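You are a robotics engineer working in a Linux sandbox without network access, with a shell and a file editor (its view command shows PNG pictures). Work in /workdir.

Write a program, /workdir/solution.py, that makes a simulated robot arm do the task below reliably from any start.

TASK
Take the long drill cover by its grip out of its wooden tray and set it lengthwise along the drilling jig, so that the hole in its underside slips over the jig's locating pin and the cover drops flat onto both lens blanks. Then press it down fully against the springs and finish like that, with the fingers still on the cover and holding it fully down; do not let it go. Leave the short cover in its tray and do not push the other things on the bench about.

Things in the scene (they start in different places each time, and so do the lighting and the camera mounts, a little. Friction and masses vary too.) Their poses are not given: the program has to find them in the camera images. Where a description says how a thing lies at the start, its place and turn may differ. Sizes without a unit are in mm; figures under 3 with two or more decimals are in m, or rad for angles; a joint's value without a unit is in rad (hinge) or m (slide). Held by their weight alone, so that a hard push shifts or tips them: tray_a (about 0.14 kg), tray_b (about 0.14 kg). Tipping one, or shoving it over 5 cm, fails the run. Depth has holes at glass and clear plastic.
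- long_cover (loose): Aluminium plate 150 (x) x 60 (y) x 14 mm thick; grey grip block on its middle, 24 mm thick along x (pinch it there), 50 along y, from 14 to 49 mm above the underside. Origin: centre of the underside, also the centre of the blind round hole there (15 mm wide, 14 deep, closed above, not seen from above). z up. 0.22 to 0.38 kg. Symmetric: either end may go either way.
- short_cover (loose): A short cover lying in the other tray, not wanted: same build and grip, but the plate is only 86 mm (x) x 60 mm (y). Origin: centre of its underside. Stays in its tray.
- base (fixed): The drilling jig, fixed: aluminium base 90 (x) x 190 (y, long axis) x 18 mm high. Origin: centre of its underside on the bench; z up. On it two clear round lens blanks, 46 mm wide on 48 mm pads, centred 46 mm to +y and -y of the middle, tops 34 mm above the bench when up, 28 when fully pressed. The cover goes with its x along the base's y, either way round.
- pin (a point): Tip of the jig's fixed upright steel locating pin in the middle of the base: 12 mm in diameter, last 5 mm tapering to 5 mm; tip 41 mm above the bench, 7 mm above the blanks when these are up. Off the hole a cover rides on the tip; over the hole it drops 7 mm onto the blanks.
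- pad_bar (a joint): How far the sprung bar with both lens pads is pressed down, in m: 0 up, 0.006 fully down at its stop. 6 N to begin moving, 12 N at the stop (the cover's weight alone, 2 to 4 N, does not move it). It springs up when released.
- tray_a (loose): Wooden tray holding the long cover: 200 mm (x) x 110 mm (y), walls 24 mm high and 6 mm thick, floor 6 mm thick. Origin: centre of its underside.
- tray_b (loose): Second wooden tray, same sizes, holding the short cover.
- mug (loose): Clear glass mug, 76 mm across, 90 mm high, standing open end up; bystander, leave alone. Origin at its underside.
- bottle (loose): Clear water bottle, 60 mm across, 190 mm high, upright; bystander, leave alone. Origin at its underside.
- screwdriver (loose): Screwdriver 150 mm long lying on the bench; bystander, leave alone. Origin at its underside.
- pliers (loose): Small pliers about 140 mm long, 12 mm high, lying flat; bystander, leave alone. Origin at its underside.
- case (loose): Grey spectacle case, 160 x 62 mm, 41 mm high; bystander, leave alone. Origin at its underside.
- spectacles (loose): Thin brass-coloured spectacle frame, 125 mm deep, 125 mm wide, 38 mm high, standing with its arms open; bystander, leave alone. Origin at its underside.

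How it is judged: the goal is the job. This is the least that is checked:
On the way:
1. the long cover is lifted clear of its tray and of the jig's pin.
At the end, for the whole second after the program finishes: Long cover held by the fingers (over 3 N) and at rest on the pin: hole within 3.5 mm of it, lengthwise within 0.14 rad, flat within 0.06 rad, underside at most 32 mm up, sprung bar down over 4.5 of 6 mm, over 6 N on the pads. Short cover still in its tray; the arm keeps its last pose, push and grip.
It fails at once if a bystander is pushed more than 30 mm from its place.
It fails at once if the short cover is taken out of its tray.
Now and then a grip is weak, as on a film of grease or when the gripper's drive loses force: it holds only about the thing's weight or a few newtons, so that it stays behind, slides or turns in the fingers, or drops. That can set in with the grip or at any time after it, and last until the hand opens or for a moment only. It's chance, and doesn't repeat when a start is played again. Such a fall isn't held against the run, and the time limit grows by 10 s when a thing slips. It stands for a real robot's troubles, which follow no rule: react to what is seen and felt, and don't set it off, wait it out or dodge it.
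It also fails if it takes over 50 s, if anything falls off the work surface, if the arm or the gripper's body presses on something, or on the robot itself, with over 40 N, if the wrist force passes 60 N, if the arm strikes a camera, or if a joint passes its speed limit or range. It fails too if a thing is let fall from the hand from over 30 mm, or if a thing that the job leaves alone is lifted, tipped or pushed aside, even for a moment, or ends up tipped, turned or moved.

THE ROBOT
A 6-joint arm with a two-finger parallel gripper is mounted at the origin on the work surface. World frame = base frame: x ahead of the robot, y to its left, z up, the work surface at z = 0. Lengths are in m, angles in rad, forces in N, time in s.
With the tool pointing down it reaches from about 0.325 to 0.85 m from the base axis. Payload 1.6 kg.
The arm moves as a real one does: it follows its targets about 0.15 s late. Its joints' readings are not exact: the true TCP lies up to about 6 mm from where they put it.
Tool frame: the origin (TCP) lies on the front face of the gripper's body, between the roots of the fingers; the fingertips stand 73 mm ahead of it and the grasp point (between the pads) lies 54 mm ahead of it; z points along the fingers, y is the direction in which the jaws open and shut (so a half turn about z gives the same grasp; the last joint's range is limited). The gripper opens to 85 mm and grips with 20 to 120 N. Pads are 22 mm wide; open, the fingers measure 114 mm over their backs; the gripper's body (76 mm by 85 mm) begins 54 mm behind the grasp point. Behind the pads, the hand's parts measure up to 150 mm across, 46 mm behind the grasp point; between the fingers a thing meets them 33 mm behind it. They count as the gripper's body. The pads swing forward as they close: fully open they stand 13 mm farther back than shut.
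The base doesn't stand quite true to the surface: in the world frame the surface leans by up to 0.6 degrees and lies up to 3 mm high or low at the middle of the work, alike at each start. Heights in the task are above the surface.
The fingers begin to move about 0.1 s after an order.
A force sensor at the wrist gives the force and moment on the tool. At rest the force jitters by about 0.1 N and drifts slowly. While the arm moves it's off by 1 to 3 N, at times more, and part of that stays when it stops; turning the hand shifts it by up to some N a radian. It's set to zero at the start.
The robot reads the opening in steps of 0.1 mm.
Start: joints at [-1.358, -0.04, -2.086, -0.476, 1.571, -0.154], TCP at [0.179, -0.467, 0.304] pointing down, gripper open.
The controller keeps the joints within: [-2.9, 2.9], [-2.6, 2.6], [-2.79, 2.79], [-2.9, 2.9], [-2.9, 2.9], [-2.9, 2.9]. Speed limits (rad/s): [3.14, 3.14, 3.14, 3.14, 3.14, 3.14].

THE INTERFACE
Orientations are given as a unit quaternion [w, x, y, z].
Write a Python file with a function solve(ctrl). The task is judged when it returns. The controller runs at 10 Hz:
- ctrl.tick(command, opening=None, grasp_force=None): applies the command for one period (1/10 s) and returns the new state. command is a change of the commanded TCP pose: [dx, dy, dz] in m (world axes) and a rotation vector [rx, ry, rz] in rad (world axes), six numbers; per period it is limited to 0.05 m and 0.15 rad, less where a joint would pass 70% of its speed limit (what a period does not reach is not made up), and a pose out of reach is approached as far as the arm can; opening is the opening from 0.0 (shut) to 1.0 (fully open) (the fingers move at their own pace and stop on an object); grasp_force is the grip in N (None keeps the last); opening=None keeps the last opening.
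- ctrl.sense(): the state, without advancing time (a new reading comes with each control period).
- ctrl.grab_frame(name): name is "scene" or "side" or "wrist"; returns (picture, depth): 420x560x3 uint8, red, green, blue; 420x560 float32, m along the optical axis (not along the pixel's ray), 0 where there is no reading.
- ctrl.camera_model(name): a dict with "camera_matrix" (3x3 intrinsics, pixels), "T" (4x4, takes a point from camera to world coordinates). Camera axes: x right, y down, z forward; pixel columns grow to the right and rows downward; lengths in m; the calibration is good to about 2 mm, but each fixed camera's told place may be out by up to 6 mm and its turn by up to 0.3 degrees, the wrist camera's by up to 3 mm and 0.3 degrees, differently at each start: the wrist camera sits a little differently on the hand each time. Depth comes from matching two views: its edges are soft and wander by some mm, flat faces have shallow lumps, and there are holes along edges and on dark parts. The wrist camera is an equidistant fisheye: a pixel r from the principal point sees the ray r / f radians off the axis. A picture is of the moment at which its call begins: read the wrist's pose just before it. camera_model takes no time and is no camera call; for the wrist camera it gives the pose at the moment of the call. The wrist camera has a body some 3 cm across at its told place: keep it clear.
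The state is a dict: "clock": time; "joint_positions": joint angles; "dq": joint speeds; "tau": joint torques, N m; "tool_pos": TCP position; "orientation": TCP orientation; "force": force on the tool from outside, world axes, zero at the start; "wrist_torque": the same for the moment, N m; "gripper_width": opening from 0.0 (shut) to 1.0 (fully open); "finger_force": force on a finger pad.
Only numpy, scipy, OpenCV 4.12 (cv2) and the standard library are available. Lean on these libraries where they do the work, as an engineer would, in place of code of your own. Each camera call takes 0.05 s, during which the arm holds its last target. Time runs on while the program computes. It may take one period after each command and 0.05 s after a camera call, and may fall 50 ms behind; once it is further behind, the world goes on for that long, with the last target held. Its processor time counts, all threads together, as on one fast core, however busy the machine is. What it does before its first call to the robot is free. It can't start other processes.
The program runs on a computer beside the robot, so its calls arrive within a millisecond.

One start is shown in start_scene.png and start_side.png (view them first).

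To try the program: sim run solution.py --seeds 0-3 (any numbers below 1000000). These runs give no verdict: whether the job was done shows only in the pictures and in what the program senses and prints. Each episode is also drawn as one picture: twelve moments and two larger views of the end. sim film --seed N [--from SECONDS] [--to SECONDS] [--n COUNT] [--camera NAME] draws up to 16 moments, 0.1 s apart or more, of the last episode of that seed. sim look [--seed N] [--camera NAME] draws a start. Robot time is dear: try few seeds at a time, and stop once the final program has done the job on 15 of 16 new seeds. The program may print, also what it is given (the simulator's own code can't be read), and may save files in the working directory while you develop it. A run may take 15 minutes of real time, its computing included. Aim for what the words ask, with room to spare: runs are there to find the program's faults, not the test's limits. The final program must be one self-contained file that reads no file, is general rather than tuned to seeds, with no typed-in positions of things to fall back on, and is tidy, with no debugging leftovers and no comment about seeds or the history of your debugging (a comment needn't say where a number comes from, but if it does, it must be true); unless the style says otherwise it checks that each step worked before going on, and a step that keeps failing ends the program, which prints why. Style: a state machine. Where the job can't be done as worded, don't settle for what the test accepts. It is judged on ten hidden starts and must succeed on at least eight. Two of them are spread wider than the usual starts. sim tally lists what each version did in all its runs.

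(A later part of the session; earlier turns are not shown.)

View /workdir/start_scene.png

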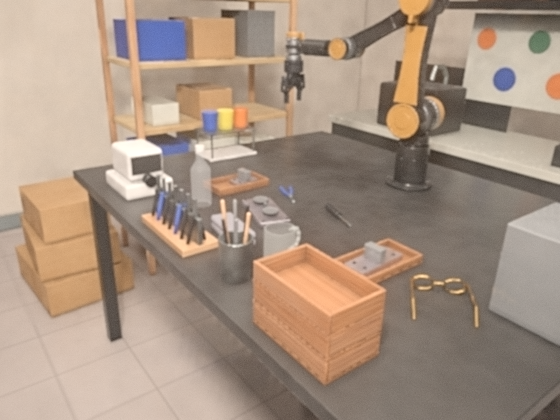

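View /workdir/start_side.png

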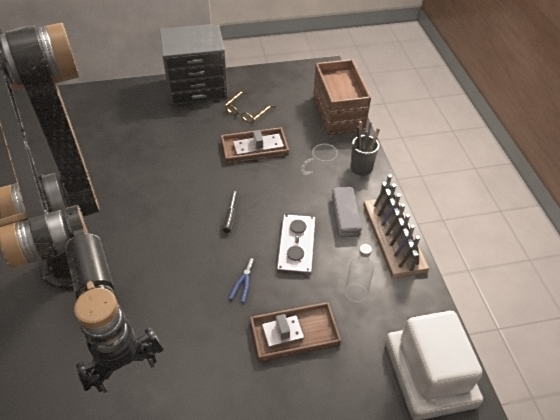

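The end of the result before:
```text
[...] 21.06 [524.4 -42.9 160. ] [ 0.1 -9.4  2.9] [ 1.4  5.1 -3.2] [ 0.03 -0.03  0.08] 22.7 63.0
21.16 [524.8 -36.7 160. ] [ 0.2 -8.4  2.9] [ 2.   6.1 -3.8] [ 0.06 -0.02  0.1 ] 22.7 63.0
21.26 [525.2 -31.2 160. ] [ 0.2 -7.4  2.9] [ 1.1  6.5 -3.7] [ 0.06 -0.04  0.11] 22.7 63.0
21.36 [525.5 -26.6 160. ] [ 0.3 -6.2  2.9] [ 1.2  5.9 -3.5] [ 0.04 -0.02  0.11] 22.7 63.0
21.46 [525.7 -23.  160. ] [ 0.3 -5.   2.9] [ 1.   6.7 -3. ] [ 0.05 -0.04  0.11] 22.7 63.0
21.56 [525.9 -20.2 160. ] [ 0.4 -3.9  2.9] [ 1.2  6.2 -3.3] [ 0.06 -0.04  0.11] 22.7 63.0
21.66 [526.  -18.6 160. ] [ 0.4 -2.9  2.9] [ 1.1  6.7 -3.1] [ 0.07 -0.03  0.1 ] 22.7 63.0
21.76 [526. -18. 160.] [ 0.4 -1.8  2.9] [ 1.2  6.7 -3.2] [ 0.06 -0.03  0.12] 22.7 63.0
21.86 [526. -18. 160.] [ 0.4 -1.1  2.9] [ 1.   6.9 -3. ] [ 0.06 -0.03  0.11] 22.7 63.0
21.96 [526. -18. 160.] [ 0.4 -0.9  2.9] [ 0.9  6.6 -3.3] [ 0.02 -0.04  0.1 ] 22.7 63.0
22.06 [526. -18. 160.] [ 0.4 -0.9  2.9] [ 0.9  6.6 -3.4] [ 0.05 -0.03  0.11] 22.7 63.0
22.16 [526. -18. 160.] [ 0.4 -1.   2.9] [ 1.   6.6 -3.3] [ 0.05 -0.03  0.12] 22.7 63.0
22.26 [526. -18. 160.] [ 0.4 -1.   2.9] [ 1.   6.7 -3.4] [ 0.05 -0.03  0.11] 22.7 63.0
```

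```bash
cd /workdir; cat > solution.py <<'E'
"""Set the long drill cover on the jig's pin and hold it pressed down.

The job is a state machine (class Job):

  SURVEY -> INSPECT_JIG -> FIND_COVER -> GRASP -> LIFT -> CARRY -> ALIGN
         -> INSERT -> PRESS -> VERIFY -> DONE

Every state checks its result. A cover that slips or drops leads through
RELEASE back to FIND_COVER, a missed pin leads back to ALIGN, and a state
entered too often ends the program.

Poses are 4x4 matrices in the world frame. The poses of the cover and the jig
sit at the centre of the plate's top face, x along the plate and z up.
"""
from enum import Enum, auto

import cv2
import numpy as np
from scipy.optimize import least_squares
from scipy.spatial.transform import Rotation

# The things, in m.
COVER_HALF = (0.075, 0.030)
COVER_THICKNESS = 0.014
GRIP_HALF = (0.012, 0.025)
GRIP_HEIGHT = 0.035             # above the plate
TRAY_FLOOR = 0.006
JIG_HALF = (0.095, 0.045)
JIG_THICKNESS = 0.018
BLANK_OFFSET, BLANK_RADIUS = 0.046, 0.023
PIN_TIP, BLANKS_UP, BLANKS_DOWN = 0.041, 0.034, 0.028   # above the bench

# The robot.
PERIOD = 0.1
FULL_OPENING = 0.085
FINGER_LENGTH = 0.073
MIN_REACH = 0.335
WRIST_LIMIT = 2.75              # last joint, with a margin to its range

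# How the job is done.
LOOK_HEIGHT = 0.18              # of the TCP over the bench
LOOK_SETBACK = 0.03             # keeps the fingers out of the view
TRAVEL_HEIGHT = 0.32
CARRY_HEIGHT = 0.065            # of the cover's underside over the bench
HOVER_HEIGHT = PIN_TIP + 0.006
WANTED_CLEARANCE = 0.06
APPROACH_OPENING, TOUCH_OPENING = 0.060, 0.036
PAD_SWING = 0.001               # pads' advance from TOUCH_OPENING to the grip
GRIP_FORCE = 70.0
TOUCH_FORCE = 3.0
INSERT_FORCE = 7.0
PRESS_FORCE = 20.0
FORCE_GAIN = 3e-5               # m per period and N of force error
SLIP_LIMIT = 0.004
MAX_VISITS = 6

# Top-down grid over the arm's reach, for the fixed camera.
CELL = 0.004
GRID = np.stack(np.meshgrid(np.arange(0.10, 0.95, CELL), np.arange(-0.70, 0.70, CELL)), -1)

UP = np.array([0.0, 0.0, 1.0])


# ---------------------------------------------------------------- geometry

def pose(position=(0, 0, 0), rotation=None):
    T = np.eye(4)
    T[:3, 3] = position
    if rotation is not None:
        T[:3, :3] = rotation
    return T


def turn(rotvec):
    return Rotation.from_rotvec(rotvec).as_matrix()


def rotvec_between(A, B):
    """World rotation vector that turns pose A's axes into pose B's."""
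    return Rotation.from_matrix(B[:3, :3] @ A[:3, :3].T).as_rotvec()


def shifted(T, offset):
    return pose(T[:3, 3] + offset, T[:3, :3])


def apply(T, points):
    return points @ T[:3, :3].T + T[:3, 3]


def frame(position, x_hint, z_axis):
    z = z_axis / np.linalg.norm(z_axis)
    y = np.cross(z, x_hint)
    y /= np.linalg.norm(y)
    return pose(position, np.column_stack([np.cross(y, z), y, z]))


def heading(T):
    return np.arctan2(T[1, 0], T[0, 0])


def wrap(angle):
    return (angle + np.pi) % (2 * np.pi) - np.pi


def tilt(T):
    """Angle between a pose's z axis and that of its parent frame."""
    return np.arccos(np.clip(T[2, 2], -1, 1))


inv = np.linalg.inv
HALF_TURN = pose(rotation=turn(np.pi * UP))
# The tool on a cover: fingertips on the plate, jaws along it.
TOOL_ON_COVER = frame((0, 0, FINGER_LENGTH), (0, 1, 0), -UP)


def fit_plane(points):
    """Coefficients of z = a x + b y + c, with outliers trimmed away."""
    for _ in range(4):
        A = np.column_stack([points[:, :2], np.ones(len(points))])
        plane = np.linalg.lstsq(A, points[:, 2], rcond=None)[0]
        error = points[:, 2] - A @ plane
        points = points[np.abs(error) <= 2.2 * error.std() + 1e-6]
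    return plane


# -------------------------------------------------------------- perception

class Camera:
    def __init__(self, ctrl, name, fisheye):
        self.ctrl, self.name, self.fisheye = ctrl, name, fisheye
        self.K = np.asarray(ctrl.camera_model(name)["camera_matrix"])
        v, u = np.mgrid[:420, :560]
        x, y = (u - self.K[0, 2]) / self.K[0, 0], (v - self.K[1, 2]) / self.K[1, 1]
        r = np.hypot(x, y) + 1e-9
        stretch = np.tan(r) / r if fisheye else 1.0
        self.rays = np.dstack([x * stretch, y * stretch, np.ones_like(x)]).astype(np.float32)

    def look(self):
        T = np.asarray(self.ctrl.camera_model(self.name)["T"])
        return View(self, T, self.ctrl.grab_frame(self.name)[1])


class View:
    """One depth picture as a world point per pixel, NaN where unread."""

    def __init__(self, camera, T, depth):
        self.camera, self.T = camera, T
        depth = cv2.medianBlur(np.asarray(depth, np.float32), 3)
        depth[depth <= 0] = np.nan
        self.points = cv2.transform(camera.rays * depth[..., None], T[:3].astype(np.float32))

    def pixels(self, points):
        c = apply(inv(self.T), points)
        r = np.hypot(c[..., 0], c[..., 1]) + 1e-9
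        scale = np.arctan2(r, c[..., 2]) / r if self.camera.fisheye else 1 / c[..., 2]
        K = self.camera.K
        return ((K[0, 0] * c[..., 0] * scale + K[0, 2]).astype(np.float32),
                (K[1, 1] * c[..., 1] * scale + K[1, 2]).astype(np.float32))

    def seen(self, face, xy):
        """What the rays through a 2-D array of places on a face hit, in its frame."""
        u, v = self.pixels(apply(face, np.dstack([xy, np.zeros(xy.shape[:2])])))
        hit = cv2.remap(self.points, u, v, cv2.INTER_LINEAR, borderValue=(np.nan,) * 3)
        return apply(inv(face), hit)


def face_grid(half, step=0.002, margin=0.004):
    return np.stack(np.meshgrid(*[np.arange(margin - h, h - margin + 1e-6, step) for h in half]), -1)


def level_face(view, face, half, band):
    """The face moved onto the plane seen within `band` of it, or None."""
    points = view.seen(face, face_grid(half)).reshape(-1, 3)
    points = points[np.abs(points[:, 2]) < band]
    if len(points) < 150:
        return None
    points = points[np.abs(points[:, 2] - np.median(points[:, 2])) < max(band / 2, 0.002)]
    if len(points) < 150:
        return None
    a, b, c = fit_plane(points)
    return face @ frame((0, 0, c), (1, 0, 0), np.array([-a, -b, 1]))


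def outline_points(view, face, half, reach):
    """Places near the face's outline where the depth falls away, and their outward normals."""
    stations, normals = [], []
    for axis in (0, 1):
        for sign in (-1, 1):
            for along in np.arange(0.005 - half[1 - axis], half[1 - axis] - 0.004, 0.002):
                normal = sign * np.eye(2)[axis]
                stations.append(normal * half[axis] + np.eye(2)[1 - axis] * along)
                normals.append(normal)
    stations, normals = np.array(stations), np.array(normals)
    steps = np.arange(-reach - 0.002, reach, 0.00025)
    height = view.seen(face, stations[:, None] + normals[:, None] * steps[:, None])[..., 2]
    below = height < -0.002
    first = below.argmax(axis=1)
    rows = np.arange(len(stations))
    inside = height[rows, np.maximum(first - 8, 0)]
    good = below.any(axis=1) & (first >= 8) & (np.abs(inside) < 0.0015)
    good &= np.isfinite(height[rows, first - 1])
    return (stations + normals * steps[first][:, None])[good], normals[good]


def fit_plate(view, face, half):
    """Refine the pose of a plate's rectangular top face; None if it is not seen there."""
    for reach in (0.016, 0.008, 0.004):
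        face = level_face(view, face, half, min(reach, 0.008))
        if face is None:
            return None
        points, normals = outline_points(view, face, half, reach)
        if len(points) < 25:
            return None
        gap = (points * normals).sum(axis=1) - np.abs(normals) @ half
        A = np.column_stack([normals, points[:, 0] * normals[:, 1] - points[:, 1] * normals[:, 0]])
        fit = least_squares(lambda p: A @ p - gap, np.zeros(3), lambda p: A.copy(),
                            loss="soft_l1", f_scale=0.0005, x_scale=(1, 1, 10))
        face = face @ pose((*fit.x[:2], 0), turn(fit.x[2] * UP))
    ends, sides = np.abs(normals[np.abs(fit.fun) < 0.002]).sum(axis=0)
    return face if ends >= 6 and sides >= 20 else None


def is_long_plate(view, face):
    """Whether both outer wings, which the short cover lacks, lie in the face's plane."""
    xy = face_grid(COVER_HALF)
    flush = np.abs(view.seen(face, xy)[..., 2]) < 0.002
    return all(flush[side * xy[..., 0] > 0.05].mean() > 0.5 for side in (-1, 1))


def find_long_cover(view):
    """Pose of the long cover, flat or tilted, from the top of its grip; None if not in view."""
    smooth = cv2.GaussianBlur(view.points, (5, 5), 1.5)
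    normal = np.cross(cv2.Sobel(smooth, -1, 1, 0), cv2.Sobel(smooth, -1, 0, 1))
    facing_up = np.abs(normal[..., 2]) > 0.72 * np.linalg.norm(normal, axis=2)
    raised = (smooth[..., 2] > 0.03) & (smooth[..., 2] < 0.11)
    mask = cv2.morphologyEx((facing_up & raised).astype(np.uint8), cv2.MORPH_OPEN, np.ones((3, 3)))
    _, labels, stats, _ = cv2.connectedComponentsWithStats(mask, connectivity=4)
    for label in 1 + np.flatnonzero(stats[1:, cv2.CC_STAT_AREA] > 200):
        points = view.points[labels == label].astype(float)
        centre = points.mean(axis=0)
        axes = np.linalg.svd(points - centre, full_matrices=False)[2]
        top = frame(centre, axes[1], axes[2] * np.sign(axes[2, 2]))
        corners = cv2.boxPoints(cv2.minAreaRect(apply(inv(top), points)[:, :2].astype(np.float32)))
        width, length = sorted([corners[1] - corners[0], corners[2] - corners[1]], key=np.linalg.norm)
        if not (0.012 < np.linalg.norm(width) < 0.030 and 0.034 < np.linalg.norm(length) < 0.058):
            continue
        guess = top @ frame((*corners.mean(axis=0), -GRIP_HEIGHT), (*width, 0), UP)
        face = fit_plate(view, guess, COVER_HALF)
        if face is not None and is_long_plate(view, face):
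            return face
    return None


def sag(view, cover):
    """How far the plate is seen from where it should be, the worst of its two wings."""
    xy = np.stack(np.meshgrid(np.linspace(0.042, 0.062, 6), np.linspace(0.008, 0.022, 5)), -1)
    towards_camera = np.sign(apply(inv(cover), view.T[:3, 3])[1])
    wings = [view.seen(cover, xy * (side, towards_camera))[..., 2] for side in (-1, 1)]
    return max(np.median(np.abs(np.nan_to_num(wing, nan=1.0))) for wing in wings)


class BenchMap:
    """The bench from a fixed camera: rough poses of things and distance to tall obstacles."""

    def __init__(self, view):
        self.view = view
        points = view.seen(pose(), GRID[::3, ::3]).reshape(-1, 3)
        self.plane = fit_plane(points[np.abs(points[:, 2]) < 0.02])
        self.bench = frame((0, 0, self.plane[2]), (1, 0, 0), np.array([*-self.plane[:2], 1]))
        self.distance = self._obstacle_distance()

    def _seen_at(self, height):
        """Per cell, the height above `height` of what is seen through it."""
        return self.view.seen(self.bench @ pose((0, 0, height)), GRID)[..., 2]

    def _obstacle_distance(self):
        points = apply(inv(self.bench), self.view.points.reshape(-1, 3))
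        tall = points[(points[:, 2] > CARRY_HEIGHT) & (points[:, 2] < 0.2)]
        cells = np.zeros(GRID.shape[:2], np.uint8)
        cells[self._cell(tall[:, :2])] = 1
        # Glass gives no depth: an upright column that is unread at every height.
        glass = np.all([np.isnan(self._seen_at(h)) for h in (0.01, 0.04, 0.07)], axis=0)
        cells = cv2.morphologyEx(cells | glass, cv2.MORPH_OPEN, np.ones((2, 2)))
        return cv2.distanceTransform(1 - cells, cv2.DIST_L2, 5) * CELL

    @staticmethod
    def _cell(xy):
        index = np.rint((xy - GRID[0, 0]) / CELL).astype(int)
        return np.clip(index[:, 1], 0, GRID.shape[0] - 1), np.clip(index[:, 0], 0, GRID.shape[1] - 1)

    def clearance(self, tool):
        """Level distance from the hand, its camera and a held cover to anything tall."""
        outline = np.array([(x, y, 0.05) for x in (-0.04, 0.04) for y in (-0.075, 0, 0.075)]
                           + [(0.095, 0, -0.07)])
        return self.distance[self._cell(apply(tool, outline)[:, :2])].min()

    def _match(self, terms, height):
        """Best (score, pose) of a template given as (evidence map, region) pairs."""
        y, x = np.mgrid[-27:28, -27:28] * CELL
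        best = (-1.0, None)
        for yaw in np.linspace(0, np.pi, 30, endpoint=False):
            along = np.abs(x * np.cos(yaw) + y * np.sin(yaw))
            across = np.abs(y * np.cos(yaw) - x * np.sin(yaw))
            score = 0
            for evidence, region in terms:
                kernel = region(along, across).astype(np.float32)
                score += cv2.filter2D(evidence.astype(np.float32), -1, kernel / kernel.sum(),
                                      borderType=cv2.BORDER_CONSTANT)
            _, peak, _, (column, row) = cv2.minMaxLoc(score / len(terms))
            if peak > best[0]:
                best = (peak, self.bench @ pose((*GRID[row, column], height), turn(yaw * UP)))
        return best

    def find_jig(self):
        base = np.abs(self._seen_at(JIG_THICKNESS)) < 0.007
        unread = np.isnan(self._seen_at((BLANKS_UP + BLANKS_DOWN) / 2))
        return self._match([
            (base, lambda x, y: (x < JIG_HALF[0]) & (y < JIG_HALF[1]) & ((x > 0.08) | (y > 0.033))),
            (unread, lambda x, y: np.hypot(x - BLANK_OFFSET, y) < BLANK_RADIUS),
        ], JIG_THICKNESS)

    def find_cover(self):
        height = TRAY_FLOOR + COVER_THICKNESS
        plate = np.abs(self._seen_at(height)) < 0.007
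        grip = np.abs(self._seen_at(height + GRIP_HEIGHT)) < 0.010
        return self._match([
            (grip, lambda x, y: (x < GRIP_HALF[0]) & (y < GRIP_HALF[1])),
            (plate, lambda x, y: (x > 0.03) & (x < COVER_HALF[0]) & (y < COVER_HALF[1])),
        ], height)


# ------------------------------------------------------------------ motion

class Arm:
    def __init__(self, ctrl):
        self.ctrl = ctrl
        self.state = ctrl.sense()
        self.target = self.tool
        self.force_zero = np.zeros(3)

    @property
    def tool(self):
        rotation = Rotation.from_quat(self.state["orientation"], scalar_first=True)
        return pose(self.state["tool_pos"], rotation.as_matrix())

    @property
    def opening(self):
        return self.state["gripper_width"] * FULL_OPENING

    @property
    def force(self):
        return np.asarray(self.state["force"]) - self.force_zero

    def step(self, target, **gripper):
        command = np.r_[target[:3, 3] - self.target[:3, 3], rotvec_between(self.target, target)]
        self.state = self.ctrl.tick(command, **gripper)
        self.target = target

    def nudge(self, offset):
        self.step(shifted(self.target, offset))

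    def hold(self, periods):
        for _ in range(periods):
            self.step(self.target)

    def set_opening(self, opening):
        self.step(self.target, opening=opening / FULL_OPENING, grasp_force=GRIP_FORCE)

    def settle(self):
        """Come to rest in free space; take the pose reached as the target and zero the force."""
        for _ in range(10):
            before = self.tool
            self.hold(1)
            if (np.linalg.norm(self.tool[:3, 3] - before[:3, 3]) < 0.0003
                    and np.linalg.norm(rotvec_between(before, self.tool)) < 0.002):
                break
        self.target = self.tool
        self.force_zero = np.asarray(self.state["force"])

    def wrist_angle(self, tool):
        """The last joint's angle, nearly, with the hand pointing down at the given pose."""
        def relative(T):
            return np.arctan2(T[1, 3], T[0, 3]) - heading(T)
        return wrap(self.state["joint_positions"][5] + relative(tool) - relative(self.tool))

    def path(self, goal, start_lead=0.0, goal_lead=0.0):
        """Pose as a function of 0..1 along a Bezier curve, turning within the wrist's range."""
        start = self.target
        a, d = start[:3, 3], goal[:3, 3]
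        b, c = (2 * a + d) / 3 + start_lead, (a + 2 * d) / 3 + goal_lead
        swing = np.arctan2(d[1], d[0]) - np.arctan2(a[1], a[0])
        nominal = swing + self.wrist_angle(start) - self.wrist_angle(goal)
        yaw = nominal + wrap(heading(goal) - heading(start) - nominal)
        lean = rotvec_between(pose(rotation=turn(yaw * UP)) @ start, goal)

        def at(s):
            position = (1 - s) ** 3 * a + 3 * s * (1 - s) * ((1 - s) * b + s * c) + s ** 3 * d
            return pose(position, turn(s * lean) @ turn(s * yaw * UP) @ start[:3, :3])
        return at

    def follow(self, path, speed, turn_speed=1.2, carry_on=lambda: True):
        """Run a path with eased ends; stop early and return False when carry_on() fails."""
        samples = [path(s) for s in np.linspace(0, 1, 11)]
        duration = max(10 * max(np.linalg.norm(B[:3, 3] - A[:3, 3]) / speed,
                                np.linalg.norm(rotvec_between(A, B)) / turn_speed)
                       * 6 * s * (1 - s) * 1.05
                       for A, B, s in zip(samples, samples[1:], np.arange(0.05, 1, 0.1)))
        for t in np.linspace(0, 1, int(duration / PERIOD) + 4)[1:]:
            self.step(path(t * t * (3 - 2 * t)))
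            if not carry_on():
                return False
        return True

    def move(self, goal, speed):
        self.follow(self.path(goal), speed)

    def travel(self, goal):
        """Move the empty hand, in an arch over the things on the bench if the way is long."""
        start, end = self.target[:3, 3], goal[:3, 3]
        if np.linalg.norm((end - start)[:2]) < 0.1:
            self.move(goal, 0.3)
        else:
            leads = [(*p[:2], TRAVEL_HEIGHT) - (2 * p + q) / 3 for p, q in ((start, end), (end, start))]
            self.follow(self.path(goal, *leads), 0.42)
        self.settle()


# ----------------------------------------------------------------- the job

class State(Enum):
    SURVEY = auto()
    INSPECT_JIG = auto()
    FIND_COVER = auto()
    GRASP = auto()
    LIFT = auto()
    CARRY = auto()
    ALIGN = auto()
    INSERT = auto()
    PRESS = auto()
    VERIFY = auto()
    RELEASE = auto()
    DONE = auto()


class Job:
    """Each state is the method of its name and returns (next state, remark)."""

    def __init__(self, ctrl):
        self.arm = Arm(ctrl)
        self.side = Camera(ctrl, "side", fisheye=False)
        self.wrist = Camera(ctrl, "wrist", fisheye=True)
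        self.home = self.arm.tool
        self.visits = dict.fromkeys(State, 0)
        self.map = None
        self.jig = None             # turned so that the hand suits it as it would a cover
        self.jig_inspected = False
        self.cover = None           # last known pose, turned like the jig to suit the hand
        self.in_hand = None         # the cover in the tool frame
        self.failed_looks = 0
        self.missed_pins = 0

    def run(self):
        state, remark = State.SURVEY, "start"
        while state is not State.DONE:
            self.visits[state] += 1
            if self.visits[state] > MAX_VISITS:
                print(f"Giving up after {MAX_VISITS} tries at {state.name}: {remark}")
                return
            following, remark = getattr(self, state.name.lower())()
            print(f"{self.arm.state['clock']:5.1f} s  {state.name}: {remark}")
            state = following

    # Helpers.

    def better_way_round(self, face, next_tool=None):
        """The face or its half turn, whichever gives the hand more room and less to turn."""
        def cost(candidate):
            tool = candidate @ TOOL_ON_COVER
            wrist = self.arm.wrist_angle(tool)
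            then = 0.0 if next_tool is None else self.arm.wrist_angle(next_tool)
            return (1000 * (abs(wrist) > WRIST_LIMIT) + abs(wrist - then)
                    + 100 * max(0.0, WANTED_CLEARANCE / 2 - self.map.clearance(tool)))
        return min((face, face @ HALF_TURN), key=cost)

    def look_at(self, face, extra_height=0.0):
        tool = face @ TOOL_ON_COVER
        tool = frame((*face[:2, 3], LOOK_HEIGHT + extra_height), tool[:3, 0], -UP)
        self.arm.travel(tool @ pose((-LOOK_SETBACK, 0, 0)))
        return self.wrist.look()

    def held_cover(self):
        return self.arm.tool @ self.in_hand

    def on_jig(self, height):
        """Pose of the cover centred on the jig with its underside `height` over the bench."""
        return self.jig @ pose((0, 0, height + COVER_THICKNESS - JIG_THICKNESS))

    def place_on_jig(self, cover):
        """(distance from the pin, underside's height, turn, tilt) of a cover."""
        T = inv(self.jig) @ cover
        underside = apply(T, -COVER_THICKNESS * UP)
        return (np.hypot(*underside[:2]), underside[2] + JIG_THICKNESS,
                abs(wrap(2 * heading(T))) / 2, tilt(T))

    def is_on_pin(self, cover):
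        offset, height, twist, lean = self.place_on_jig(cover)
        return offset < 0.003 and height < BLANKS_UP + 0.002 and twist < 0.06 and lean < 0.03

    def grip_is_shut_on_cover(self):
        return abs(self.arm.opening - 2 * GRIP_HALF[0]) < 0.005

    def grip_is_firm(self):
        return self.grip_is_shut_on_cover() and self.arm.state["finger_force"] > GRIP_FORCE / 2

    def cover_stays_put(self):
        self.cover = self.held_cover()
        return self.grip_is_shut_on_cover() and sag(self.wrist.look(), self.cover) < SLIP_LIMIT

    def measure_hold(self, view):
        """Update the cover's pose in the hand; False if it is not there."""
        if not self.grip_is_shut_on_cover():
            return False
        expected = self.held_cover()
        for slide in np.arange(0, GRIP_HEIGHT, 0.008):
            cover = fit_plate(view, expected @ pose((0, 0, -slide)), COVER_HALF)
            if cover is not None:
                self.cover = cover
                self.in_hand = inv(self.arm.tool) @ cover
                return True
        return False

    def slide_in_hand(self):
        """How far the plate hangs below the fingertips."""
        return self.in_hand[2, 3] - self.gripped_depth

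    def push(self, force, max_step):
        """One period of pushing down on the jig while giving way to side loads."""
        up = self.jig[:3, 2]
        load = self.arm.force @ up
        side = self.arm.force - load * up
        give = side * max(0.0, 1 - 3.0 / (np.linalg.norm(side) + 1e-9))
        down = max_step if load < 1.5 else np.clip(FORCE_GAIN * (force - load), -0.0005, max_step)
        self.arm.nudge(np.clip(FORCE_GAIN * give, -0.0004, 0.0004) - down * up)
        return self.arm.force @ up

    # States.

    def survey(self):
        """Find the jig and the long cover roughly, from the side camera."""
        if self.visits[State.SURVEY] > 1:
            self.arm.travel(self.home)
        self.map = BenchMap(self.side.look())
        if not self.jig_inspected:
            score, jig = self.map.find_jig()
            if score < 0.6:
                return State.SURVEY, "no jig in view"
            self.jig = self.better_way_round(jig)
        score, self.cover = self.map.find_cover()
        if score < 0.5:
            return State.SURVEY, "no cover in view"
        following = State.FIND_COVER if self.jig_inspected else State.INSPECT_JIG
        return following, f"jig near {self.jig[:2, 3].round(3)}, cover near {self.cover[:2, 3].round(3)}"

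    def inspect_jig(self):
        jig = fit_plate(self.look_at(self.jig), self.jig, JIG_HALF)
        if jig is None:
            return State.SURVEY, "the jig is not where it was seen"
        self.jig, self.jig_inspected = jig, True
        return State.FIND_COVER, f"jig at {jig[:3, 3].round(4)}"

    def find_cover(self):
        """Measure the cover from above where it was last seen, from higher up if need be."""
        jig_tool = self.jig @ TOOL_ON_COVER
        view = self.look_at(self.better_way_round(self.cover, jig_tool), 0.07 * self.failed_looks)
        cover = find_long_cover(view)
        if cover is None:
            self.failed_looks = (self.failed_looks + 1) % 2
            return State.FIND_COVER if self.failed_looks else State.SURVEY, "no long cover in view"
        self.failed_looks = 0
        self.cover = self.better_way_round(cover, jig_tool)
        if np.linalg.norm((cover[:3, 3] - self.arm.tool[:3, 3])[:2]) > 0.1:
            return State.FIND_COVER, "cover seen off to one side"
        return State.GRASP, f"cover at {cover[:3, 3].round(4)}, tilted {tilt(cover):.3f}"

    def grasp(self):
        """Pinch the grip with the fingertips on the plate, so that pressing needs no friction."""
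        arm, up = self.arm, self.cover[:3, 2]
        grasp = self.cover @ TOOL_ON_COVER
        arm.set_opening(APPROACH_OPENING)
        arm.move(shifted(grasp, (GRIP_HEIGHT + 0.015) * up), 0.25)
        unhindered = arm.follow(arm.path(shifted(grasp, 0.005 * up)), 0.12,
                                carry_on=lambda: arm.force @ up < 12)
        if not unhindered:
            return State.RELEASE, "the fingers met something on the way down"
        arm.set_opening(TOUCH_OPENING)
        arm.settle()
        for _ in range(24):
            arm.nudge(-0.0006 * up)
            if arm.force @ up > TOUCH_FORCE:
                break
        else:
            return State.RELEASE, "the fingertips did not meet the plate"
        touch = (arm.tool[:3, 3] - grasp[:3, 3]) @ up
        arm.step(shifted(arm.tool, PAD_SWING * up))
        arm.hold(1)
        arm.set_opening(0.0)
        arm.hold(4)
        if not self.grip_is_firm():
            return State.RELEASE, f"poor grip, {arm.opening * 1e3:.1f} mm at {arm.state['finger_force']:.0f} N"
        self.in_hand = inv(arm.tool) @ self.cover
        if not self.measure_hold(self.wrist.look()):
            return State.RELEASE, "the cover is not seen in the hand"
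        self.gripped_depth = self.in_hand[2, 3]
        if self.visits[State.LIFT] and self.is_on_pin(self.cover):
            return State.PRESS, "gripped afresh on the pin"
        return State.LIFT, f"gripped, the plate met {touch * 1e3:+.1f} mm from where it was seen"

    def lift(self):
        arm, start, rest = self.arm, self.arm.target, self.cover
        lowest = rest[2, 3] - COVER_THICKNESS - COVER_HALF[0] * abs(rest[2, 0]) - COVER_HALF[1] * abs(rest[2, 1])
        rise = self.on_jig(CARRY_HEIGHT)[2, 3] - COVER_THICKNESS - lowest
        if arm.follow(arm.path(shifted(start, rise * UP)), 0.15, carry_on=self.cover_stays_put):
            return State.CARRY, "lifted clear"
        arm.settle()
        if self.measure_hold(self.wrist.look()):
            drop = max(0.0, self.cover[2, 3] - rest[2, 3])
            arm.follow(arm.path(shifted(arm.target, -drop * UP)), 0.05, carry_on=lambda: arm.force[2] < 8)
        return State.RELEASE, "the cover slipped"

    def carry(self):
        """Carry the cover low to over the jig, bowing the path round anything tall."""
        arm = self.arm
        goal = self.on_jig(CARRY_HEIGHT) @ inv(self.in_hand)
        aside = np.cross(UP, goal[:3, 3] - arm.target[:3, 3])
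        aside /= max(np.linalg.norm(aside), 0.1)

        def cost(bow):
            path = arm.path(goal, bow * aside, bow * aside)
            tools = [path(s) for s in np.linspace(0.05, 0.95, 13)]
            return abs(bow) + 10 * np.mean([max(0.0, WANTED_CLEARANCE - self.map.clearance(T)) * 10
                                            + max(0.0, MIN_REACH - np.hypot(*T[:2, 3])) * 10 for T in tools])
        bow = min(np.linspace(-0.16, 0.16, 9), key=cost)
        if arm.follow(arm.path(goal, bow * aside, bow * aside), 0.4, carry_on=self.cover_stays_put):
            return State.ALIGN, f"over the jig, path bowed {bow:+.2f}"
        arm.settle()
        if not self.measure_hold(self.wrist.look()):
            return State.RELEASE, "the cover dropped"
        arm.move(shifted(arm.target, (self.on_jig(CARRY_HEIGHT)[2, 3] - self.cover[2, 3]) * UP), 0.15)
        return State.CARRY, f"the cover slid {self.slide_in_hand() * 1e3:.0f} mm in the fingers"

    def align(self):
        """Bring the hole over the pin, measuring cover and jig in one picture."""
        arm = self.arm
        for look in range(4):
            arm.settle()
            view = self.wrist.look()
            if not self.measure_hold(view):
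                return State.RELEASE, "the cover dropped"
            jig = fit_plate(view, self.jig, JIG_HALF)
            if jig is not None:
                # Only a strip of the base shows: enough for its place, not for its lean.
                self.jig = frame(jig[:3, 3], jig[:3, 0], self.jig[:3, 2])
            offset, height, twist, lean = self.place_on_jig(self.cover)
            if offset < 0.001 and abs(height - HOVER_HEIGHT) < 0.002 and twist < 0.015 and lean < 0.01:
                return State.INSERT, f"hole {offset * 1e3:.1f} mm off the pin"
            arm.move(self.on_jig(HOVER_HEIGHT) @ inv(self.in_hand), 0.08)
        return State.ALIGN, "the cover does not stay lined up"

    def insert(self):
        """Lower the cover over the pin onto the blanks."""
        arm = self.arm
        if self.missed_pins:
            angle = 2.4 * self.missed_pins
            arm.nudge(0.003 * np.array([np.cos(angle), np.sin(angle), 0]))
        stalled = 0
        for _ in range(50):
            load = self.push(INSERT_FORCE + 3, 0.0009)
            height = self.place_on_jig(self.held_cover())[1]
            if not self.grip_is_shut_on_cover():
                return State.RELEASE, "the cover left the fingers"
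            if height < BLANKS_UP:
                return State.PRESS, f"over the pin, {load:.1f} N"
            stalled = stalled + 1 if load > INSERT_FORCE else 0
            if stalled > 8:
                break
        if self.measure_hold(self.wrist.look()) and self.is_on_pin(self.cover):
            return State.PRESS, "over the pin"
        return self.back_off(f"stuck {height * 1e3:.1f} mm up")

    def back_off(self, remark):
        self.missed_pins += 1
        rise = HOVER_HEIGHT - self.place_on_jig(self.held_cover())[1]
        self.arm.move(shifted(self.arm.target, max(rise, 0.005) * UP), 0.05)
        return State.ALIGN, remark

    def press(self):
        steady = 0
        for _ in range(80):
            load = self.push(PRESS_FORCE, 0.0009)
            steady = steady + 1 if abs(load - PRESS_FORCE) < 3 else 0
            if steady >= 4:
                return State.VERIFY, f"pressing with {load:.1f} N"
        return State.RELEASE, f"the push does not settle, {load:.1f} N"

    def verify(self):
        """Check by sight, force and grip that the cover is held fully down."""
        arm = self.arm
        arm.hold(3)
        if not self.measure_hold(self.wrist.look()):
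            return State.RELEASE, "the cover is not seen in the hand"
        offset, height, twist, lean = self.place_on_jig(self.cover)
        load = arm.force @ self.jig[:3, 2]
        remark = (f"hole {offset * 1e3:.1f} mm off, underside {height * 1e3:.1f} mm up, turn {twist:.3f}, "
                  f"tilt {lean:.3f}, push {load:.1f} N, grip {arm.state['finger_force']:.0f} N")
        if not self.is_on_pin(self.cover) or height > BLANKS_DOWN + 0.0015:
            return self.back_off("not seated: " + remark)
        if not self.grip_is_firm() or self.slide_in_hand() > SLIP_LIMIT / 2:
            return State.RELEASE, "poor hold: " + remark
        if abs(load - PRESS_FORCE) > 6:
            return State.PRESS, "push has changed: " + remark
        return State.DONE, remark

    def release(self):
        """Open the hand and draw it back, to take the cover afresh."""
        arm = self.arm
        arm.set_opening(APPROACH_OPENING)
        arm.hold(2)
        arm.move(arm.target @ pose((0, 0, -GRIP_HEIGHT)), 0.15)
        arm.set_opening(FULL_OPENING)
        return State.FIND_COVER, "hand open"


def solve(ctrl):
    Job(ctrl).run()
E
cat > t.py <<'E'
import pickle,time,numpy as np,solution as S
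np.set_printoptions(suppress=True,precision=4)
class C:
    def __init__(s,r): s.r=r
    def camera_model(s,n): return s.r[2]
    def grab_frame(s,n): return s.r[:2]
def view(r,f): return S.Camera(C(r),'x',f).look()
def d(T): return None if T is None else (np.round(T[:3,3]*1e3,1),round(S.heading(T),3),T[:2,2])
if __name__=='__main__':
  for i in range(8):
    r=pickle.load(open(f'd/s{i}.pkl','rb'))['side'];t=time.process_time()
    m=S.BenchMap(view(r,False));a=m.find_jig();b=m.find_cover();print(round(a[0],2),d(a[1])[:2],round(b[0],2),d(b[1])[:2],round(time.process_time()-t,2),m.clearance(a[1]@S.TOOL_ON_COVER),m.clearance(b[1]@S.TOOL_ON_COVER))
  o=pickle.load(open('d/x1.pkl','rb'));m=S.BenchMap(view(o['side'],False));j=m.find_jig()[1];print(d(j))
  for n in ('j1','j2','j3','j3b','h2'):
    v=view(o[n],True);t=time.process_time();print(n,d(S.fit_plate(v,j,S.JIG_HALF)),time.process_time()-t)
  for n in ('j1','c1','c2','c3','c4','c5','h1','h2'):
    v=view(o[n],True);t=time.process_time();c=S.find_long_cover(v);print(n,d(c),time.process_time()-t)
    s=o[n][3];T=S.pose(s['tool_pos'],S.Rotation.from_quat(s['orientation'],scalar_first=True).as_matrix())
    if n in('c4','c5','h1','h2'):
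        c=S.fit_plate(v,T@S.inv(S.TOOL_ON_COVER)@S.pose((0,0,-.011)),S.COVER_HALF);print('   in hand',d(S.inv(T)@c),S.sag(v,c))
E
python3 t.py
```

```text
0.91 (array([ 520.1, -136.1,   14.6]), np.float64(1.257)) 0.92 (array([ 532.1, -400.1,   15.2]), np.float64(0.0)) 0.81 0.0407504 0.10945118
0.92 (array([516. ,  -4. ,   9.8]), np.float64(1.676)) 0.88 (array([ 388. , -279.9,   12.8]), np.float64(2.827)) 0.78 0.18307596 0.14066358
0.88 (array([ 476. , -128.1,   16.3]), np.float64(1.257)) 0.88 (array([ 376. , -332.1,   17.3]), np.float64(2.618)) 0.82 0.0383628 0.10308839
0.93 (array([524.1, -16. ,  10. ]), np.float64(1.885)) 0.94 (array([ 508.1, -268. ,   11.8]), np.float64(2.932)) 0.8 0.20625117 0.13757521
0.93 (array([624.1,  79.9,  15.2]), np.float64(1.257)) 0.98 (array([ 532.1, -404.1,   15.7]), np.float64(0.209)) 0.79 0.0487628 0.1031504
0.96 (array([552. ,  72. ,  14.8]), np.float64(1.466)) 0.96 (array([544. , 360. ,  17.1]), np.float64(-0.0)) 0.81 0.08150079 0.08399999
0.91 (array([616. , -24.1,  19.3]), np.float64(1.466)) 0.97 (array([344. , 383.9,  23.7]), np.float64(0.0)) 0.83 0.16240002 0.124000005
0.93 (array([544.1, -32. ,  13.2]), np.float64(1.361)) 0.97 (array([ 488.1, -412. ,   14.7]), np.float64(0.0)) 0.78 0.0448 0.091875985
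(array([524.1, -16. ,  10.1]), np.float64(1.885), array([ 0.0052, -0.0011]))
j1 None 0.000714549000001341
j2 None 0.0006258240000001081
j3 None 0.0005649049999991718
j3b None 0.0006352590000009428
h2 None 0.0005901619999999497
j1 None 0.01557430299999929
c1 (array([ 514.4, -262.6,   22.6]), np.float64(-0.191), array([-0.0053,  0.0007])) 0.028446172999998964
c2 (array([ 514.1, -262.6,   22.5]), np.float64(-0.193), array([-0.0051, -0.0006])) 0.026864808000000906
c3 (array([ 513.8, -263.1,   22.5]), np.float64(-0.193), array([-0.004 ,  0.0025])) 0.027270805000000564
c4 (array([ 513.5, -263.2,   22.5]), np.float64(-0.193), array([-0.0047,  0.0019])) 0.026874296999999103
   in hand (array([-8.7, -1.8, 84.1]), np.float64(1.589), array([0.0055, 0.0048])) 0.00019018005860091565
c5 (array([ 514.3, -263.3,   22.5]), np.float64(-0.183), array([-0.0045,  0.0038])) 0.02725863600000089
   in hand (array([-8.6, -2.3, 84.3]), np.float64(1.582), array([0.0031, 0.0039])) 0.0002448653407409584
h1 None 0.015141790999999571
   in hand (array([-8.6, -2.3, 84.3]), np.float64(1.58), array([0.0053, 0.0042])) 0.0002032375711809864
h2 None 0.0164816210000005
   in hand (array([-8.6, -2.1, 84.3]), np.float64(1.581), array([0.0055, 0.0043])) 0.0002061360566567652
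```

```bash
cd /workdir; sed -i 's/level_face(view, face, half, min(reach, 0.008))/level_face(view, face, half, reach)/; s/for h in (0.01, 0.04, 0.07)\]/for h in (0.01, 0.03, 0.05, 0.07)]/' solution.py; python3 t.py | cut -c1-170; cat > v3.py <<'E'
from t import *
import cv2
out=[]
for i in range(8):
    r=pickle.load(open(f'd/s{i}.pkl','rb'))['side'];v=view(r,False);m=S.BenchMap(v)
    u,w=v.pixels(S.apply(m.bench,np.dstack([S.GRID,np.full(S.GRID.shape[:2],.01)])));im=cv2.remap(r[0][...,::-1].copy(),u,w,1);im[m.distance==0]=(0,0,255)
    out.append(cv2.resize(im[::-1],None,fx=2,fy=2))
cv2.imwrite('d/a.png',np.vstack([np.hstack(out[:4]),np.hstack(out[4:])]))
E
python3 v3.py
```

View /workdir/d/a.png

```text
0.91 (array([ 520.1, -136.1,   14.6]), np.float64(1.257)) 0.92 (array([ 532.1, -400.1,   15.2]), np.float64(0.0)) 0.83 0.0407504 0.10945118
0.92 (array([516. ,  -4. ,   9.8]), np.float64(1.676)) 0.88 (array([ 388. , -279.9,   12.8]), np.float64(2.827)) 0.8 0.18307596 0.14066358
0.88 (array([ 476. , -128.1,   16.3]), np.float64(1.257)) 0.88 (array([ 376. , -332.1,   17.3]), np.float64(2.618)) 0.82 0.0383628 0.10308839
0.93 (array([524.1, -16. ,  10. ]), np.float64(1.885)) 0.94 (array([ 508.1, -268. ,   11.8]), np.float64(2.932)) 0.8 0.20625117 0.13757521
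0.93 (array([624.1,  79.9,  15.2]), np.float64(1.257)) 0.98 (array([ 532.1, -404.1,   15.7]), np.float64(0.209)) 0.78 0.0487628 0.1031504
0.96 (array([552. ,  72. ,  14.8]), np.float64(1.466)) 0.96 (array([544. , 360. ,  17.1]), np.float64(-0.0)) 0.79 0.08150079 0.08399999
0.91 (array([616. , -24.1,  19.3]), np.float64(1.466)) 0.97 (array([344. , 383.9,  23.7]), np.float64(0.0)) 0.79 0.16240002 0.124000005
0.93 (array([544.1, -32. ,  13.2]), np.float64(1.361)) 0.97 (array([ 488.1, -412. ,   14.7]), np.float64(0.0)) 0.79 0.0448 0.091875985
(array([524.1, -16. ,  10.1]), np.float64(1.885), array([ 0.0052, -0.0011]))
j1 (array([525.5, -12.3,  20.6]), np.float64(1.896), array([-0.0012,  0.0014])) 0.0187278390000003
j2 (array([525.7, -12.4,  20.5]), np.float64(1.896), array([-0.0017,  0.0008])) 0.017884543000000974
j3 (array([525.7, -12.6,  20.6]), np.float64(1.895), array([-0.0026,  0.0003])) 0.017551328999999782
j3b (array([525.8, -12.7,  20.6]), np.float64(1.895), array([-0.0024,  0.0004])) 0.017817490999998853
h2 (array([525.5, -13.8,  20.6]), np.float64(1.895), array([-0.0012,  0.0007])) 0.01638657999999893
j1 None 0.015175226000000208
c1 (array([ 514.4, -262.6,   22.6]), np.float64(-0.191), array([-0.0053,  0.0007])) 0.02791217800000112
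c2 (array([ 514.1, -262.6,   22.5]), np.float64(-0.193), array([-0.0051, -0.0006])) 0.02797595600000058
c3 (array([ 513.8, -263.1,   22.5]), np.float64(-0.193), array([-0.004 ,  0.0025])) 0.02662260099999969
c4 (array([ 513.5, -263.2,   22.5]), np.float64(-0.193), array([-0.0047,  0.002 ])) 0.028533287999998436
   in hand (array([-8.7, -1.8, 84.1]), np.float64(1.589), array([0.0055, 0.0048])) 0.00019439747878539047
c5 (array([ 514.3, -263.3,   22.5]), np.float64(-0.183), array([-0.0045,  0.0038])) 0.028161101000000244
   in hand (array([-8.6, -2.3, 84.3]), np.float64(1.582), array([0.0031, 0.0039])) 0.0002490922062507381
h1 None 0.015179814999999763
   in hand (array([-8.6, -2.3, 84.3]), np.float64(1.58), array([0.0054, 0.0042])) 0.00020215824947301952
h2 None 0.016135480000000868
   in hand (array([-8.6, -2.1, 84.3]), np.float64(1.581), array([0.0056, 0.0044])) 0.00020632362910251445
```

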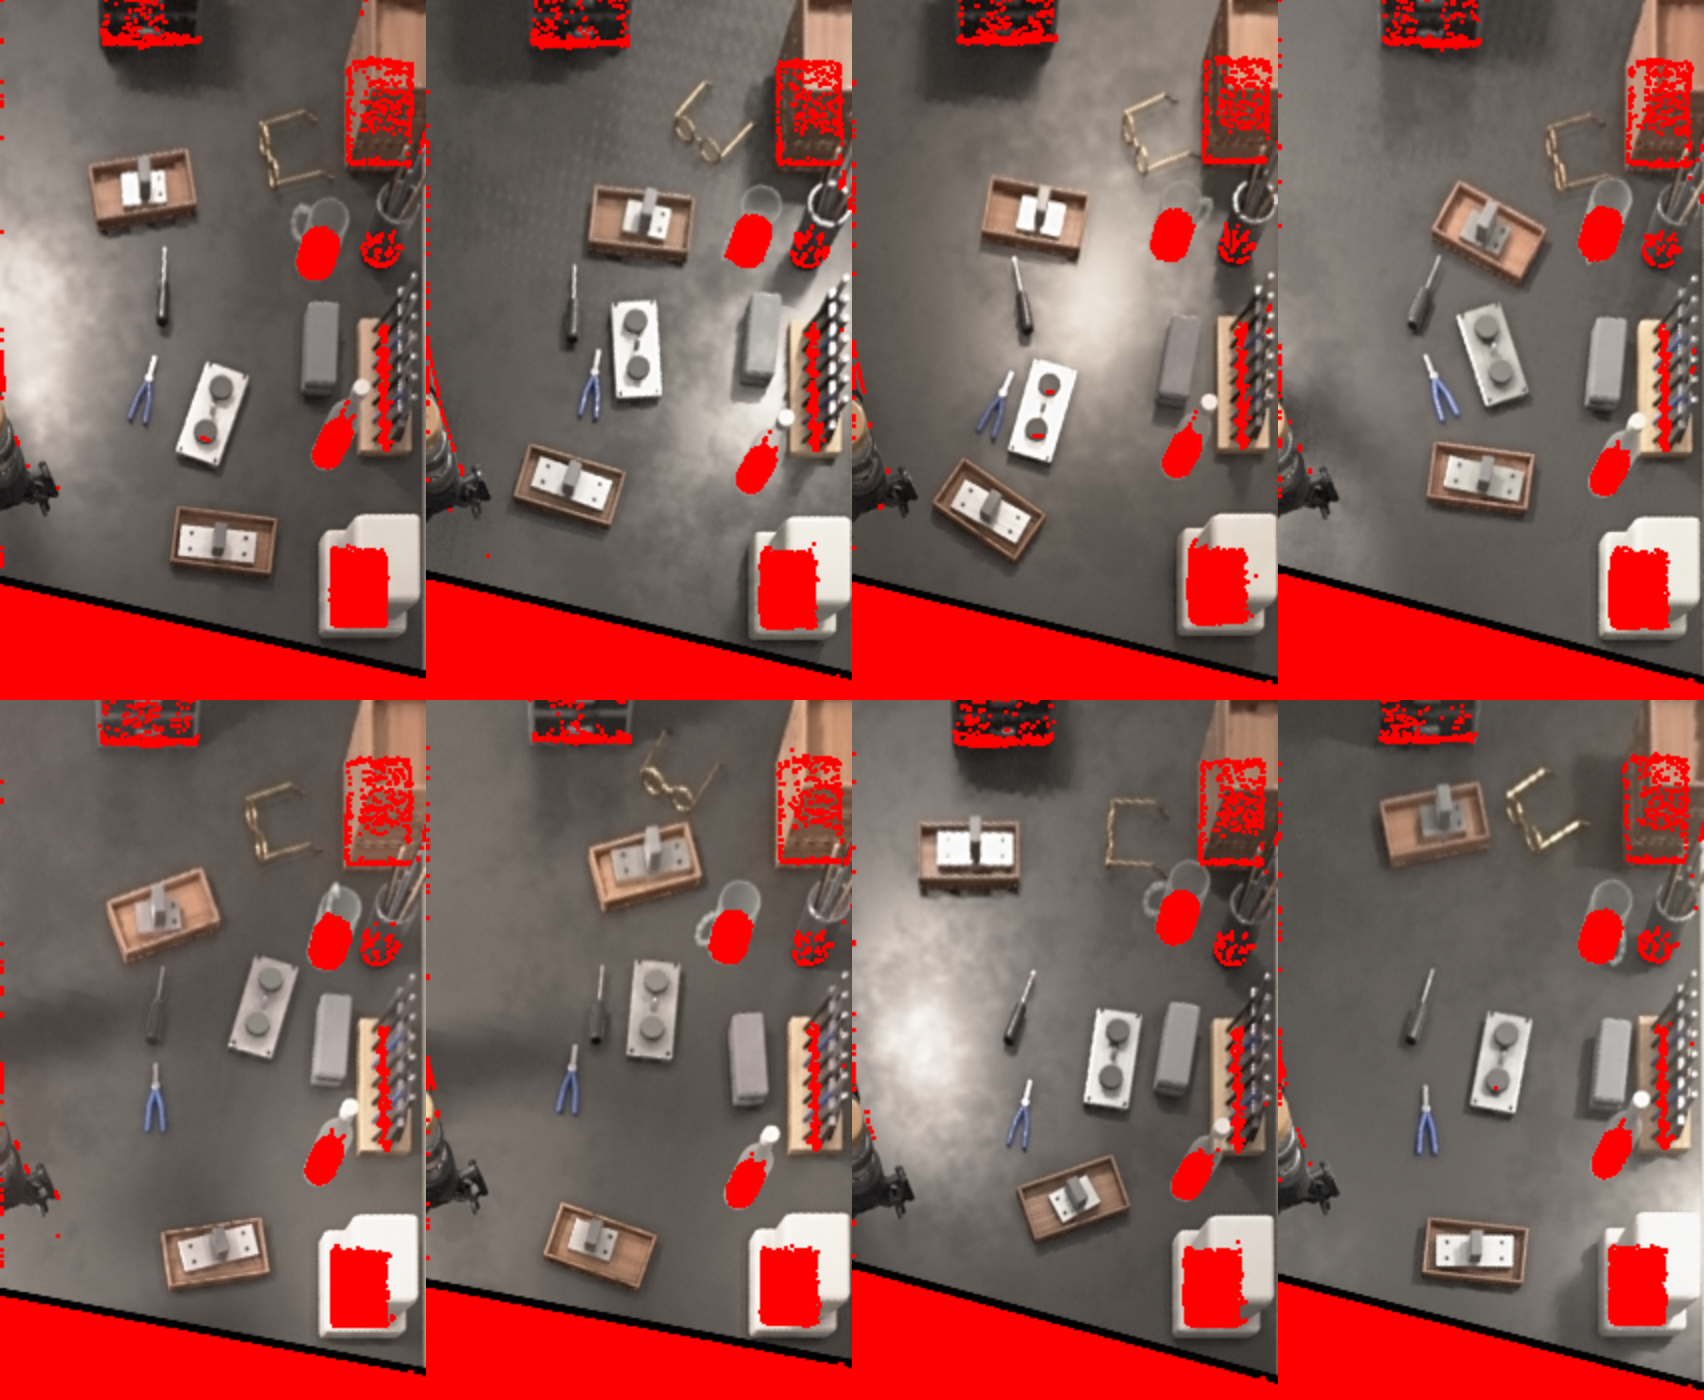

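```bash
cd /workdir; python3 - <<'E'
s=open('solution.py').read()
s=s.replace("""        cells = cv2.morphologyEx(cells | glass, cv2.MORPH_OPEN, np.ones((2, 2)))
        return cv2.distanceTransform(1 - cells, cv2.DIST_L2, 5) * CELL
""","""        glass = cv2.morphologyEx(glass.astype(np.uint8), cv2.MORPH_OPEN, np.ones((5, 5)))
        cells = cv2.morphologyEx(cells, cv2.MORPH_OPEN, np.ones((2, 2)))
        return cv2.distanceTransform(1 - (cells | glass), cv2.DIST_L2, 5) * CELL
""")
open('solution.py','w').write(s)
E
cat > mk.sh <<'E'
#!/bin/bash
# dev wrapper: solution + logging (+ optional extra file)
cat solution.py > dev.py
cat >> dev.py <<'P'

import pickle,time
class Tap:
    def __init__(s,c): s.c=c;s.log=[];s.frames=[];s.job=None;s.hook=None
    def sense(s): return s.c.sense()
    def camera_model(s,n): return s.c.camera_model(n)
    def grab_frame(s,n):
        m=s.c.camera_model(n);st=s.c.sense();r=s.c.grab_frame(n)
        if s.name not in('lift','carry') or np.abs(st['dq']).max()<.02: s.frames.append((s.name,(r[0],r[1],m,st)))
        return r
    def tick(s,cmd,**k):
        if s.hook: cmd,k=s.hook(s,cmd,k)
        st=s.c.tick(cmd,**k);s.log.append((s.name,np.array(cmd),st,s.job.arm.force_zero));return st
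HOOK=None
def solve(ctrl):
    t=Tap(ctrl);t.job=j=Job(t);t.hook=HOOK
    def wrapf(n):
        f=getattr(j,n)
        def g():
            t.name=n;t.n0=len(t.log);before=None if j.jig is None else j.jig.copy();r=f()
            if n=='align': print('      jig moved',((inv(before)@j.jig)[:3,3]*1e3).round(2),'in hand',(j.in_hand[:3,3]*1e3).round(1))
            return r
        setattr(j,n,g)
    for s in State:
        if s is not State.DONE: wrapf(s.name.lower())
    try: j.run()
    finally:
        t.name='end'
        for i in range(3): j.arm.hold(3);print('      after',j.arm.force.round(1),round(j.arm.state['finger_force']))
        fn='d/r%d.pkl'%(time.time_ns()%10**9);print('      log',fn);pickle.dump((t.log,t.frames),open(fn,'wb'))
P
[ -n "$1" ] && cat $1 >> dev.py
true
E
chmod +x mk.sh; ./mk.sh; sim run dev.py --seeds 0-1
cat > pl.py <<'E'
import pickle,numpy as np,sys
np.set_printoptions(suppress=True,linewidth=200)
L,F=pickle.load(open(sys.argv[1],'rb'))
for n,c,s,z in L:
    if n in sys.argv[2:]: print(n,round(s['clock'],2),np.round(c[:3]*1e3,2),np.round(s['tool_pos']*1e3,1),np.round(s['force']-z,1),np.round(s['wrist_torque'],2),round(s['gripper_width']*85,1),round(s['finger_force'],1))
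E
```

```text
seed 0: ran (22.63 s, 0.33 s of it while the program computed)
  peaks (forces smoothed over 0.04 s; joint_speed as a share of its limit): {'wrist_N': 18.3, 'joint_speed': 0.27}
  printed:
      0.0 s  SURVEY: jig near [ 0.52  -0.136], cover near [ 0.528 -0.4  ]
      3.5 s  INSPECT_JIG: jig at [ 0.5261 -0.1336  0.022 ]
      6.1 s  FIND_COVER: cover at [ 0.538  -0.3937  0.0242], tilted 0.007
     10.2 s  GRASP: gripped, the plate met -3.9 mm from where it was seen
     11.5 s  LIFT: lifted clear
     14.5 s  CARRY: over the jig, path bowed +0.00
          jig moved [-0.54 -0.42 -0.18] in hand [ 0.8  0.9 70.7]
     15.7 s  ALIGN: hole 0.6 mm off the pin
     17.5 s  INSERT: over the pin, 5.1 N
     20.1 s  PRESS: pressing with 18.4 N
     20.4 s  VERIFY: hole 0.9 mm off, underside 27.7 mm up, turn 0.000, tilt 0.003, push 18.0 N, grip 78 N
          after [-4.7  1.7 18. ] 78
          after [-4.6  1.6 17.9] 78
          after [-4.5  1.6 17.9] 78
          log d/r913481749.pkl
seed 1: ran (23.34 s, 0.54 s of it while the program computed)
  peaks (forces smoothed over 0.04 s; joint_speed as a share of its limit): {'wrist_N': 17.0, 'joint_speed': 0.46}
  printed:
      0.0 s  SURVEY: jig near [ 0.524 -0.016], cover near [ 0.508 -0.268]
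      4.2 s  INSPECT_JIG: jig at [ 0.5255 -0.0118  0.0206]
      6.5 s  FIND_COVER: cover at [ 0.5084 -0.2668  0.0223], tilted 0.007
     10.4 s  GRASP: gripped, the plate met -2.4 mm from where it was seen
     11.7 s  LIFT: lifted clear
     14.1 s  CARRY: over the jig, path bowed +0.00
          jig moved [-0.84 -0.41  0.04] in hand [ 0.6 -2.  72.9]
     16.4 s  ALIGN: hole 0.7 mm off the pin
     18.2 s  INSERT: over the pin, 5.6 N
     20.8 s  PRESS: pressing with 18.8 N
     21.1 s  VERIFY: hole 0.5 mm off, underside 27.9 mm up, turn 0.000, tilt 0.001, push 18.6 N, grip 65 N
          after [-4.  -2.4 18.6] 65
          after [-4.  -2.4 18.6] 65
          after [-3.8 -2.4 18.6] 65
          log d/r912664826.pkl
seed 0 drawn, picture: /workdir/pics/film_12_0.png
seed 1 drawn, picture: /workdir/pics/film_12_1.png
2 run
```

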